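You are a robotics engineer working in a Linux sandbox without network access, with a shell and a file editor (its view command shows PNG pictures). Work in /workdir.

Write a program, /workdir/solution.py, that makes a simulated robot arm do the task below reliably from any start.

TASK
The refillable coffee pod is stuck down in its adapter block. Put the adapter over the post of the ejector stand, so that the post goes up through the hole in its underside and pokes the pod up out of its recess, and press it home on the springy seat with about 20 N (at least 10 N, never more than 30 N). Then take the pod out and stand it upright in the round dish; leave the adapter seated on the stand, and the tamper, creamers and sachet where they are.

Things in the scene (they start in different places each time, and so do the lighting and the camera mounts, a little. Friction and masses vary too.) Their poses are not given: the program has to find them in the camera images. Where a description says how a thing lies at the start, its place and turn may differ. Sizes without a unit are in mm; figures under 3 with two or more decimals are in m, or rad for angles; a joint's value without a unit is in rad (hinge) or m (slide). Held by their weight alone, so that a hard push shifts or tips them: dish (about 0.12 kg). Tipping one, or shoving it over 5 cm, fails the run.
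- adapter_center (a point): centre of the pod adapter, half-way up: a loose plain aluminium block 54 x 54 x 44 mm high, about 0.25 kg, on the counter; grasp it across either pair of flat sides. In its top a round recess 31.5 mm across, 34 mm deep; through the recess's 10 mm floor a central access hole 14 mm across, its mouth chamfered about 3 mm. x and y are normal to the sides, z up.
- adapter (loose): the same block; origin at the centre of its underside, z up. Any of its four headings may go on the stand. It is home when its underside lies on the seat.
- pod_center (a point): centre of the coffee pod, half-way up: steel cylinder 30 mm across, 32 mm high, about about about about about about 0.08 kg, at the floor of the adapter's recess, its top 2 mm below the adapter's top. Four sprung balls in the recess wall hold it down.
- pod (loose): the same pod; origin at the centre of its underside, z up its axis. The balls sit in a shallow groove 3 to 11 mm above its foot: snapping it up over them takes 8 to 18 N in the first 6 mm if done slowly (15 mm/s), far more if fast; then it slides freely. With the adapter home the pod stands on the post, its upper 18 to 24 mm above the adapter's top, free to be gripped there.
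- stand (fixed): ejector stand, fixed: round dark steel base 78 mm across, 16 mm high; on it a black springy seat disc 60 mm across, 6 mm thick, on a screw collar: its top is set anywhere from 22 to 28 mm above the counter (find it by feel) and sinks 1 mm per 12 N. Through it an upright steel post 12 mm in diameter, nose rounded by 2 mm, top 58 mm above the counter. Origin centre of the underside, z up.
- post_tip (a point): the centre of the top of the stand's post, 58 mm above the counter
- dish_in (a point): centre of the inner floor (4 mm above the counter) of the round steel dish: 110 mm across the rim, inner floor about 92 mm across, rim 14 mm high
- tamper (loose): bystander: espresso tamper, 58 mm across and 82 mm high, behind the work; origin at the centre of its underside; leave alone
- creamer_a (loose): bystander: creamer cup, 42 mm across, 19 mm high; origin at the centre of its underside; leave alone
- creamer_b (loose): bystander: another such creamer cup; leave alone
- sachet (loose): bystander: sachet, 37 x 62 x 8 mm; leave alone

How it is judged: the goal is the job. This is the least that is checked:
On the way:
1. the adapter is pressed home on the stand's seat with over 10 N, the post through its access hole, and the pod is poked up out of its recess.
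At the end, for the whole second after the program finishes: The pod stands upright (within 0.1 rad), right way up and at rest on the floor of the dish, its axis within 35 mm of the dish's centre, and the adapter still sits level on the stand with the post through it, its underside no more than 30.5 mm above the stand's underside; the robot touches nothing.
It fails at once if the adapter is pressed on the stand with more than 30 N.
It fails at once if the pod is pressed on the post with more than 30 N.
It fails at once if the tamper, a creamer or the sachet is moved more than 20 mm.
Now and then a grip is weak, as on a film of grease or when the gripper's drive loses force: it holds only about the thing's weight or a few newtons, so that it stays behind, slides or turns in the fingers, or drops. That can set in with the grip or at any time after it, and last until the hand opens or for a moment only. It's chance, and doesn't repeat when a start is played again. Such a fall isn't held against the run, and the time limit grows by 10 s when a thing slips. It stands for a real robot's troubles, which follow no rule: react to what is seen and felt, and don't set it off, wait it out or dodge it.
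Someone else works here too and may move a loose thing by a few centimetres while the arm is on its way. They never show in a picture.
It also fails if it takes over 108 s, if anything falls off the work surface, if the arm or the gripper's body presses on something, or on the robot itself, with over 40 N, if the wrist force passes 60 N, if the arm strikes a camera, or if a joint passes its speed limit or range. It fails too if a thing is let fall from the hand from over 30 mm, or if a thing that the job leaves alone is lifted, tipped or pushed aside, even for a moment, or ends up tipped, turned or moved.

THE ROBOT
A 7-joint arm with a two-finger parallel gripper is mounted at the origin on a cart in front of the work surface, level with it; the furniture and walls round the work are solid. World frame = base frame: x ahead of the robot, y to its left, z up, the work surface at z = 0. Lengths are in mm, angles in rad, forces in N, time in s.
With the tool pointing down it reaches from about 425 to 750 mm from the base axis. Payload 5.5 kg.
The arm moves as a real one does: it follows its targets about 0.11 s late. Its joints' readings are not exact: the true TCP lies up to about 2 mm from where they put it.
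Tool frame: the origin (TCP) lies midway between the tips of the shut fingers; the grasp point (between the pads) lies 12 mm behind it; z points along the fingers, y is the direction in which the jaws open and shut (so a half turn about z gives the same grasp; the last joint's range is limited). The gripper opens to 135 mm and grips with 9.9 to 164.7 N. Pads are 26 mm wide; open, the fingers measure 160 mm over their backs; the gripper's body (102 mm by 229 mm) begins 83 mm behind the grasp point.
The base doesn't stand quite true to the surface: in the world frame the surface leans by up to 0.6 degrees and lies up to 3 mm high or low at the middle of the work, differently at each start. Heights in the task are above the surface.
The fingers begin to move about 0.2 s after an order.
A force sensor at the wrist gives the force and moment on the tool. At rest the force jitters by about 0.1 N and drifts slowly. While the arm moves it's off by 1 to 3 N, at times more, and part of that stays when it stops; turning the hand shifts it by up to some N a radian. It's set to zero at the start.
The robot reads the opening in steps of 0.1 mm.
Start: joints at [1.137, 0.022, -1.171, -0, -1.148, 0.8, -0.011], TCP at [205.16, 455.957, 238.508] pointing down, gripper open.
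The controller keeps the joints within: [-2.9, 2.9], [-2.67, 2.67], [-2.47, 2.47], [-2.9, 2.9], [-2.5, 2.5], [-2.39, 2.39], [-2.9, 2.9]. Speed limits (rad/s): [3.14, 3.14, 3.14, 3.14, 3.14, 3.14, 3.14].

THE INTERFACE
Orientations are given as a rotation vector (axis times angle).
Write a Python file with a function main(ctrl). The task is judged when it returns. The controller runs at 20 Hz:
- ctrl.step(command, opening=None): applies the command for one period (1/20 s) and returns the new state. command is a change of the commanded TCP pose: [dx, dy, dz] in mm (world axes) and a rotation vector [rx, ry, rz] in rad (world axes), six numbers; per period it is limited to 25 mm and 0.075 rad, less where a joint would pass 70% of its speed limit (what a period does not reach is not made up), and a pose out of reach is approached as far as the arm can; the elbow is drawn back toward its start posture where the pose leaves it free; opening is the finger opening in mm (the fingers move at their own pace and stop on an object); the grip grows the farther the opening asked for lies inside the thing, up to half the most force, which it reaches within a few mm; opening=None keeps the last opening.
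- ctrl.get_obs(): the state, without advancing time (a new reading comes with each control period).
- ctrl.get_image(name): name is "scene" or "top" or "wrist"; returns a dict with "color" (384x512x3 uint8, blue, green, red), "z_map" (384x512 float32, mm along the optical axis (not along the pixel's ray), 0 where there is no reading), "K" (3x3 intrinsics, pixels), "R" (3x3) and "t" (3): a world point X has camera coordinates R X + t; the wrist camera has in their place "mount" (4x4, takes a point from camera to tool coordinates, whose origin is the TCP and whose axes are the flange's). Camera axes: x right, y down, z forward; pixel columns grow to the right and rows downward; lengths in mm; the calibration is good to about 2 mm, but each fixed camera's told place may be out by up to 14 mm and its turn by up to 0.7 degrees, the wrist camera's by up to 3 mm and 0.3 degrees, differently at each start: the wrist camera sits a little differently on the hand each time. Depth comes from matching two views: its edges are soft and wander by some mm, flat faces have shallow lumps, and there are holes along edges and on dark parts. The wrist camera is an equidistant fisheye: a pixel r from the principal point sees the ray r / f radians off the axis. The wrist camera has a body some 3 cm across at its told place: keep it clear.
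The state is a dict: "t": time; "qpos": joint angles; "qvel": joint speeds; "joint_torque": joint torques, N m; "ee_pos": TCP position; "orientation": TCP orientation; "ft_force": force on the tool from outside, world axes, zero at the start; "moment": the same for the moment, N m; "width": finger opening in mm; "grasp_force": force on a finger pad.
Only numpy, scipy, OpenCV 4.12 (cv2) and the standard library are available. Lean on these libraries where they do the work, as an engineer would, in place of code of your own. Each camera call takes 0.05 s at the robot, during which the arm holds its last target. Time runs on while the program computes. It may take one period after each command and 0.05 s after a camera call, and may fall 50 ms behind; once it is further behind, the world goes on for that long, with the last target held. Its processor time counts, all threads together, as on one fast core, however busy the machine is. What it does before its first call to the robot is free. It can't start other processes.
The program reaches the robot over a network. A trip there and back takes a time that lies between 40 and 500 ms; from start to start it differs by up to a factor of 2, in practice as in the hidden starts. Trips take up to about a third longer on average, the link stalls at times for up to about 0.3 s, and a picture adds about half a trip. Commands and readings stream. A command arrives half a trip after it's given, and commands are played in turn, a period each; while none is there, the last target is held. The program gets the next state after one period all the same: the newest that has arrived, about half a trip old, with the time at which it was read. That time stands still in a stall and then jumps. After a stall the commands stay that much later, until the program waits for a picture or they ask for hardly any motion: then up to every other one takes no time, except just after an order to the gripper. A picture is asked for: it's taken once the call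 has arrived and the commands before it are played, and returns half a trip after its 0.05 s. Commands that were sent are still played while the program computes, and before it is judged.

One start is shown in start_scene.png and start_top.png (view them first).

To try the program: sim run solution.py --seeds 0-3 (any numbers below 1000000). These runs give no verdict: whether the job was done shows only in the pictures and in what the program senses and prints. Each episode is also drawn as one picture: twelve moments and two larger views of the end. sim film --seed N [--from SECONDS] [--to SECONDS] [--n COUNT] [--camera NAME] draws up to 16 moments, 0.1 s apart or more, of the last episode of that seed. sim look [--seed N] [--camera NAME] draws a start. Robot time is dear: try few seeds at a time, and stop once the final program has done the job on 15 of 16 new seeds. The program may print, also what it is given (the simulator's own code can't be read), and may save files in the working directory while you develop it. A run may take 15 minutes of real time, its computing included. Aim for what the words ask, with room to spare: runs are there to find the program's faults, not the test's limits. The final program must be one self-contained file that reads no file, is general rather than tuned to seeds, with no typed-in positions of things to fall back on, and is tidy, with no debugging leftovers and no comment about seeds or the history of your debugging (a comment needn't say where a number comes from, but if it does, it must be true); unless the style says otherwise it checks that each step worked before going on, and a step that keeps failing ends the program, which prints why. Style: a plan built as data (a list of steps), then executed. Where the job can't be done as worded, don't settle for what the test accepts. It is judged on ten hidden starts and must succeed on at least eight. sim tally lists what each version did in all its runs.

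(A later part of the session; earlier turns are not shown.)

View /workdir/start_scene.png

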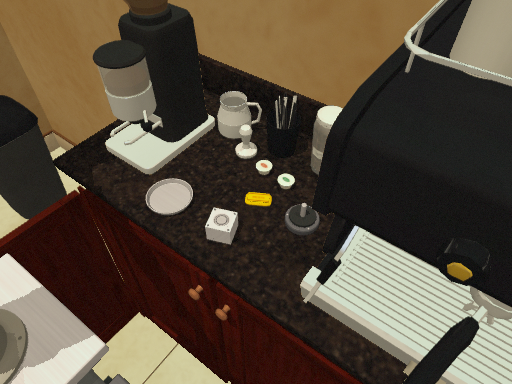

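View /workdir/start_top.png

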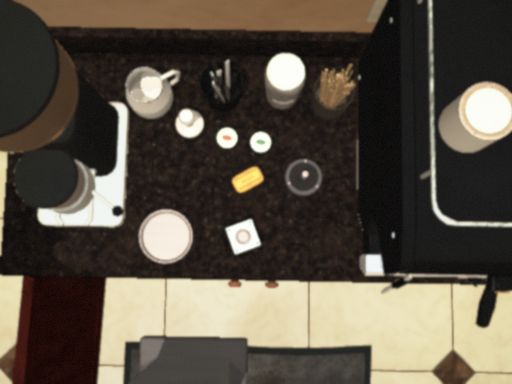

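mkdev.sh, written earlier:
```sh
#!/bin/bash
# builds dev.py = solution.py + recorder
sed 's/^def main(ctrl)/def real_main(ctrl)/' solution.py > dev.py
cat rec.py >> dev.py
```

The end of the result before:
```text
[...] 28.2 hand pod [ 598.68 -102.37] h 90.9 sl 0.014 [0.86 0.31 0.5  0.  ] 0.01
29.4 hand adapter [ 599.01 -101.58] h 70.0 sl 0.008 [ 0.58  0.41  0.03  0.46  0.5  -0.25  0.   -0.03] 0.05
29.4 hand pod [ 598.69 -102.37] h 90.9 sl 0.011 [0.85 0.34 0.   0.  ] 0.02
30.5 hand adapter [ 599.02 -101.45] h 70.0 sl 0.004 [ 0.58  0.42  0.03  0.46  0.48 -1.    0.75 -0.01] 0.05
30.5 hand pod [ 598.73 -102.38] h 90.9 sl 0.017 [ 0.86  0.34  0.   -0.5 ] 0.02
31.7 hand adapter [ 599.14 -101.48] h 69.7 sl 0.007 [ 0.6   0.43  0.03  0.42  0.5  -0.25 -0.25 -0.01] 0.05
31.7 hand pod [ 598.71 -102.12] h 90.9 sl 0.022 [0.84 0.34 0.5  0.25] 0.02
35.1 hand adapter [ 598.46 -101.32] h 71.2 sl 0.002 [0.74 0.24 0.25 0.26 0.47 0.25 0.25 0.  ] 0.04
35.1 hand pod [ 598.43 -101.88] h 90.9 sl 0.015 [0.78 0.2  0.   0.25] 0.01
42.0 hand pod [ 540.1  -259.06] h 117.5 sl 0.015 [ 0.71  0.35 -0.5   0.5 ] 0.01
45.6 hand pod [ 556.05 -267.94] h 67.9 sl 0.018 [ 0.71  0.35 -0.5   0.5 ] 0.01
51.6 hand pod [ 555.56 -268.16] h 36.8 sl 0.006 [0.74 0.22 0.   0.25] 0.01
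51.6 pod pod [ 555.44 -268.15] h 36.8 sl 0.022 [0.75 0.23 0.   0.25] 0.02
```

```bash
cd /workdir; python3 - <<'E'
import re
s=open('solution.py').read()
s=re.sub(r', dbg=\(.*\)\)\n',')\n',s)
open('solution.py','w').write(s)
E
grep -n "top_face(" solution.py; ./mkdev.sh; sim run dev.py --seeds 3-7; sim run dev.py --seeds 1
```

```text
232:def top_face(view, xy, plane, **more):
267:    return top_face(view, pose[:2], plane, heading=pose[2])
309:    return top_face(view, refined if ringed else xy, plane, ringed=ringed)
seed 3: ran (55.51 s, 0.47 s of it while the program computed)
  peaks (forces smoothed over 0.04 s; joint_speed as a share of its limit): {'wrist_N': 19.88, 'joint_speed': 0.4}; upsets: ['dish was moved 25 mm at 3.0 s']
  printed:
      0.0 s  survey
      0.0 s  find_stand
            go [569.57 -90.18 200.    -1.     0.  ] gap 24 fing 64
      5.1 s  free_hand
      5.1 s  find_adapter
            go [ 579.36 -233.61  160.     -1.      0.  ] gap 64 fing 98
      6.8 s  reach_adapter
            go [ 490.1  -248.57   83.42    1.51    0.2 ] gap 27 fing 65
     12.7 s  grip_adapter
     13.5 s  carry_adapter
            go [578.58 -35.77 114.78  -1.4    0.2 ] gap 53 fing 48
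     18.9 s  align_with_post
     21.6 s  thread_onto_post
            feel False under 50.7 fz 0.3 lat 1.0 [0. 0.]
     23.1 s  snap_pod_loose
            feel False under 38.0 fz 12.2 lat 2.1 [0. 0.]
     25.9 s  find_seat
            feel True under 20.9 fz 11.2 lat 5.8 [0.22 0.24]
     30.3 s  press_home
    pressed home with 23.3 N
     33.9 s  check_ejection
            go [571.74   7.86 130.    -1.4    0.2 ] gap 25 fing 41
     37.1 s  grip_pod
     40.1 s  lift_pod
     41.4 s  carry_pod
            go [505.93 -96.05 111.49  -1.4    0.2 ] gap 25 fing 42
            go [492.5  -75.   111.49  -1.4    0.2 ] gap 58 fing 68
     48.1 s  set_pod_down
            feel True under 3.8 fz 4.1 lat 1.0 [0. 0.]
     53.1 s  check_pod_in_dish
    done: the pod stands in the dish and the adapter sits on the stand
    end namespace(xy=array([492.7 , -76.05]), top=np.float64(36.712231472109345), height=np.float64(36.5601019969551), slope=np.float64(0.007544513334555811), ringed=np.True_) [492.5  -76.25] [0.   1.05 0.  ]
    data/run_14889782.pkl
seed 4: ran (106.09 s, 1.24 s of it while the program computed)
  peaks (forces smoothed over 0.04 s; joint_speed as a share of its limit): {'wrist_N': 11.83, 'joint_speed': 0.33}
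  printed:
      0.0 s  survey
      0.0 s  find_stand
            go [594.6  -75.93 200.     0.6    0.  ] gap 32 fing 49
      5.3 s  free_hand
      5.3 s  find_adapter
            go [ 686.49 -147.68  160.      0.4     0.  ] gap 52 fing 28
      7.3 s  draw_adapter_out
            go [ 665.82 -202.32   85.39   -0.04   -0.3 ] gap 40 fing 23
            feel True under -1.7 fz 3.4 lat 1.1 [0. 0.]
            go [ 705.82 -132.32  160.      0.      0.  ] gap 66 fing 33
     22.3 s  reach_adapter
            go [ 665.75 -171.67   84.3     2.32    0.5 ] gap 36 fing 18
     28.3 s  grip_adapter
     29.2 s  carry_adapter
    carry_adapter failed: there is no room for the hand
     31.2 s  free_hand
            go [ 667.07 -174.16  116.05    2.31    0.5 ] gap 61 fing 38
            feel True under -1.2 fz 7.9 lat 1.8 [0. 0.]
     43.6 s  find_adapter
            go [ 700.44 -151.93  160.      0.6     0.  ] gap 33 fing 12
     47.6 s  reach_adapter
            go [ 666.35 -172.89   85.76    2.31    0.5 ] gap 26 fing 16
     53.2 s  grip_adapter
     54.0 s  carry_adapter
    carry_adapter failed: there is no room for the hand
     56.0 s  free_hand
            go [ 667.17 -175.04  116.05    2.32    0.5 ] gap 62 fing 38
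            feel True under -1.5 fz 8.4 lat 1.8 [0. 0.]
     68.0 s  find_adapter
            go [ 701.27 -152.48  160.      0.6     0.  ] gap 33 fing 12
     72.3 s  reach_adapter
            go [ 664.68 -172.89   85.37    2.32    0.5 ] gap 24 fing 11
     77.8 s  grip_adapter
     78.7 s  carry_adapter
    carry_adapter failed: there is no room for the hand
     80.6 s  free_hand
            go [ 666.92 -175.38  116.05    2.32    0.5 ] gap 62 fing 39
            feel True under -1.1 fz 3.4 lat 0.7 [0. 0.]
     92.0 s  find_adapter
            go [ 700.55 -152.35  160.      0.6     0.  ] gap 33 fing 12
     96.1 s  reach_adapter
            go [ 666.31 -173.7    85.13    2.32    0.5 ] gap 24 fing 12
    101.6 s  grip_adapter
    102.6 s  carry_adapter
    carry_adapter failed: there is no room for the hand
    giving up, as carry_adapter keeps failing
    end None [ 459.68 -168.81] [0. 0. 0.]
    data/run_14977406.pkl
seed 5: ran (70.24 s, 0.75 s of it while the program computed)
  peaks (forces smoothed over 0.04 s; joint_speed as a share of its limit): {'wrist_N': 15.03, 'joint_speed': 0.44}
  printed:
      0.0 s  survey
      0.0 s  find_stand
            go [ 570.31 -121.35  200.     -0.2     0.  ] gap 29 fing 52
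      5.2 s  free_hand
      5.2 s  find_adapter
            go [ 525.42 -214.45  160.      0.8     0.  ] gap 65 fing 127
      7.7 s  draw_adapter_out
            go [ 527.9  -328.52   79.97    1.58    0.5 ] gap 39 fing 43
            feel True under -1.3 fz 4.2 lat 1.1 [0. 0.]
            go [ 464.31 -199.25  160.      0.4     0.  ] gap 58 fing 80
     22.7 s  reach_adapter
            go [ 457.21 -287.1    80.39    0.8     0.5 ] gap 23 fing 57
     27.2 s  grip_adapter
     28.0 s  carry_adapter
            go [570.88 -58.36 112.34  -1.     0.5 ] gap 21 fing 54
     32.5 s  align_with_post
     35.4 s  thread_onto_post
            feel False under 50.9 fz 0.4 lat 1.1 [0. 0.]
     36.9 s  snap_pod_loose
            feel False under 37.9 fz 15.0 lat 8.0 [ 0.4  -0.63]
     39.9 s  find_seat
            feel True under 20.8 fz 13.4 lat 4.5 [ 0.   -0.01]
     44.1 s  press_home
    pressed home with 19.3 N
     49.0 s  check_ejection
            go [548.19 -20.14 130.    -1.3    0.1 ] gap 30 fing 62
     52.9 s  grip_pod
     55.7 s  lift_pod
     57.1 s  carry_pod
            go [ 503.66 -188.22  108.61   -0.4     0.1 ] gap 28 fing 44
     63.0 s  set_pod_down
            feel True under 4.6 fz 6.0 lat 1.0 [0. 0.]
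     67.7 s  check_pod_in_dish
    done: the pod stands in the dish and the adapter sits on the stand
    end namespace(xy=array([ 504.17, -187.75]), top=np.float64(34.83522329878784), height=np.float64(37.054981743013066), slope=np.float64(0.05847596008677061), ringed=np.True_) [ 503.75 -186.25] [0.   1.47 0.  ]
    data/run_14920371.pkl
seed 6: ran (60.23 s, 0.58 s of it while the program computed)
  peaks (forces smoothed over 0.04 s; joint_speed as a share of its limit): {'wrist_N': 18.23, 'joint_speed': 0.53}
  printed:
      0.0 s  survey
      0.0 s  find_stand
            go [ 692.51 -103.4   200.     -0.2     0.  ] gap 19 fing 55
      5.6 s  free_hand
      5.6 s  find_adapter
            go [ 483.41 -209.57  160.      0.6     0.  ] gap 57 fing 76
      7.8 s  reach_adapter
            go [ 429.04 -347.2    89.16   -0.91   -0.5 ] gap 19 fing 6
     13.0 s  grip_adapter
     13.8 s  carry_adapter
            go [693.96 -27.28 117.78   0.7   -0.5 ] gap 19 fing 8
     19.1 s  align_with_post
     22.5 s  thread_onto_post
            feel False under 50.7 fz 5.2 lat 1.5 [0. 0.]
     26.0 s  snap_pod_loose
            feel False under 37.9 fz 13.5 lat 5.1 [-0.16  0.05]
     30.1 s  find_seat
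            feel True under 22.6 fz 11.5 lat 4.6 [-0.02 -0.01]
     34.0 s  press_home
    pressed home with 19.8 N
     39.1 s  check_ejection
            go [658.19 -57.02 130.     0.8    0.  ] gap 26 fing 54
     43.2 s  grip_pod
     46.0 s  lift_pod
     47.7 s  carry_pod
            go [ 496.15 -120.91  113.51    0.8     0.  ] gap 27 fing 23
     52.4 s  set_pod_down
            feel True under 4.1 fz 9.0 lat 1.5 [0. 0.]
     57.6 s  check_pod_in_dish
    done: the pod stands in the dish and the adapter sits on the stand
    end namespace(xy=array([ 496.62, -120.93]), top=np.float64(42.19837963710353), height=np.float64(36.88767715436842), slope=np.float64(0.025380950077499815), ringed=np.True_) [ 493.75 -122.  ] [0.   1.82 0.  ]
    data/run_14907012.pkl
seed 7: ran (88.26 s, 0.94 s of it while the program computed)
  peaks (forces smoothed over 0.04 s; joint_speed as a share of its limit): {'wrist_N': 8.29, 'joint_speed': 0.44}
  printed:
      0.0 s  survey
      0.0 s  find_stand
            go [ 592.84 -113.61  200.     -0.6     0.  ] gap 26 fing 62
      5.4 s  free_hand
      5.4 s  find_adapter
            go [ 489.4  -205.31  160.      0.8     0.  ] gap 72 fing 73
      8.3 s  reach_adapter
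            go [ 464.88 -353.31   83.08    2.05    0.5 ] gap 14 fing 4
     14.0 s  grip_adapter
     14.8 s  carry_adapter
    carry_adapter failed: there is no room for the hand
     16.6 s  free_hand
            go [ 462.39 -352.45  117.31    2.05    0.5 ] gap 17 fing 5
            feel True under -0.5 fz 3.9 lat 1.1 [0. 0.]
     28.4 s  find_adapter
            go [ 489.6  -210.39  160.      0.8     0.  ] gap 17 fing 5
     31.2 s  reach_adapter
            go [ 465.22 -352.37   82.97    2.04    0.5 ] gap 15 fing 6
     36.4 s  grip_adapter
     37.2 s  carry_adapter
    carry_adapter failed: there is no room for the hand
     39.0 s  free_hand
            go [ 461.9  -352.01  117.31    2.04    0.5 ] gap 18 fing 6
            feel True under -4.5 fz 3.3 lat 1.2 [0. 0.]
     52.0 s  find_adapter
            go [ 488.94 -210.34  160.      0.8     0.  ] gap 18 fing 6
     54.9 s  reach_adapter
            go [ 464.96 -352.76   83.25    2.04    0.5 ] gap 15 fing 5
     60.1 s  grip_adapter
     61.0 s  carry_adapter
    carry_adapter failed: there is no room for the hand
     62.9 s  free_hand
            go [ 462.71 -352.65  117.31    2.04    0.5 ] gap 18 fing 6
            feel True under -4.4 fz 6.9 lat 1.7 [0. 0.]
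     76.1 s  find_adapter
            go [ 489.93 -210.96  160.      0.8     0.  ] gap 18 fing 6
     79.0 s  reach_adapter
            go [ 465.56 -352.92   83.04    2.03    0.5 ] gap 16 fing 6
     84.0 s  grip_adapter
     84.8 s  carry_adapter
    carry_adapter failed: there is no room for the hand
    giving up, as carry_adapter keeps failing
    end None [488.98 -71.  ] [0. 0. 0.]
    data/run_15034135.pkl
seed 3 drawn, picture: /workdir/pics/film_23_3.png
seed 4 drawn, picture: /workdir/pics/film_23_4.png
seed 5 drawn, picture: /workdir/pics/film_23_5.png
seed 6 drawn, picture: /workdir/pics/film_23_6.png
seed 7 drawn, picture: /workdir/pics/film_23_7.png
5 run
seed 1: ran (57.09 s, 0.44 s of it while the program computed)
  peaks (forces smoothed over 0.04 s; joint_speed as a share of its limit): {'wrist_N': 24.02, 'joint_speed': 0.53}
  printed:
      0.0 s  survey
      0.0 s  find_stand
            go [ 496.68 -204.66  200.      0.4     0.  ] gap 60 fing 99
      5.4 s  free_hand
      5.4 s  find_adapter
            go [ 592.01 -224.17  160.      0.8     0.  ] gap 53 fing 91
      7.4 s  reach_adapter
            go [ 590.34 -284.01   85.26    1.97    0.2 ] gap 27 fing 58
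     12.2 s  grip_adapter
     13.0 s  carry_adapter
            go [ 456.33 -222.3   116.25    2.      0.2 ] gap 34 fing 64
     16.8 s  align_with_post
     19.8 s  thread_onto_post
            feel False under 51.0 fz 0.7 lat 0.8 [0. 0.]
     22.5 s  snap_pod_loose
            feel False under 38.0 fz 12.7 lat 4.6 [-0.17  0.1 ]
     26.8 s  find_seat
            feel True under 20.7 fz 11.5 lat 5.9 [-0.08 -0.02]
     31.7 s  press_home
    pressed home with 25.8 N
     35.6 s  check_ejection
            go [ 474.71 -260.96  130.      2.      0.1 ] gap 47 fing 67
     38.9 s  grip_pod
     41.8 s  lift_pod
     43.1 s  carry_pod
            go [ 505.89 -122.92  111.77    0.7     0.1 ] gap 27 fing 49
     49.1 s  set_pod_down
            feel True under 4.0 fz 4.7 lat 1.1 [0. 0.]
     54.4 s  check_pod_in_dish
    done: the pod stands in the dish and the adapter sits on the stand
    end namespace(xy=array([ 505.92, -123.05]), top=np.float64(38.725988409214594), height=np.float64(36.74659162906975), slope=np.float64(0.02759867187736438), ringed=np.True_) [ 502.78 -123.33] [ 0.   -1.19  0.  ]
    data/run_15131467.pkl
seed 1 drawn, picture: /workdir/pics/film_24_1.png
1 run
```

```bash
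cd /workdir; cat > tr.py <<'E'
import pickle,sys,numpy as np,cv2
P=[]
for f,t0 in [('15131467',29),('14889782',28),('14920371',42),('14907012',32),('14732328',23.5)]:
    log,_=pickle.load(open(f'data/run_{f}.pkl','rb'))
    t=np.array([l[2]['t'] for l in log]);c=np.cumsum([l[0][2] for l in log]);z=np.array([l[2]['ee_pos'][2] for l in log]);F=np.array([l[2]['ft_force'] for l in log])
    k=(t>t0)&(t<t0+9);i=np.argmax(k);im=np.full((330,1400,3),255,'u1')
    for y in range(0,31,5):cv2.line(im,(0,310-y*10),(1400,310-y*10),(220,220,220))
    for s in range(10):cv2.line(im,(s*150,0),(s*150,330),(220,220,220))
    def pl(v,col):cv2.polylines(im,[np.c_[(t[k]-t0)*150,310-v[k]*10].astype('i4')],False,col)
    pl(F[:,2]-F[i,2],(0,0,255));m=c[k][:120].min();pl((c-m)*5+5,(255,0,0));pl((z-z[i]+c[i]-m)*5+5-5*(z[i]-z[i]),(0,150,0));P.append(im)
cv2.imwrite('m.png',np.vstack(P))
E
python3 tr.py
```

View /workdir/m.png

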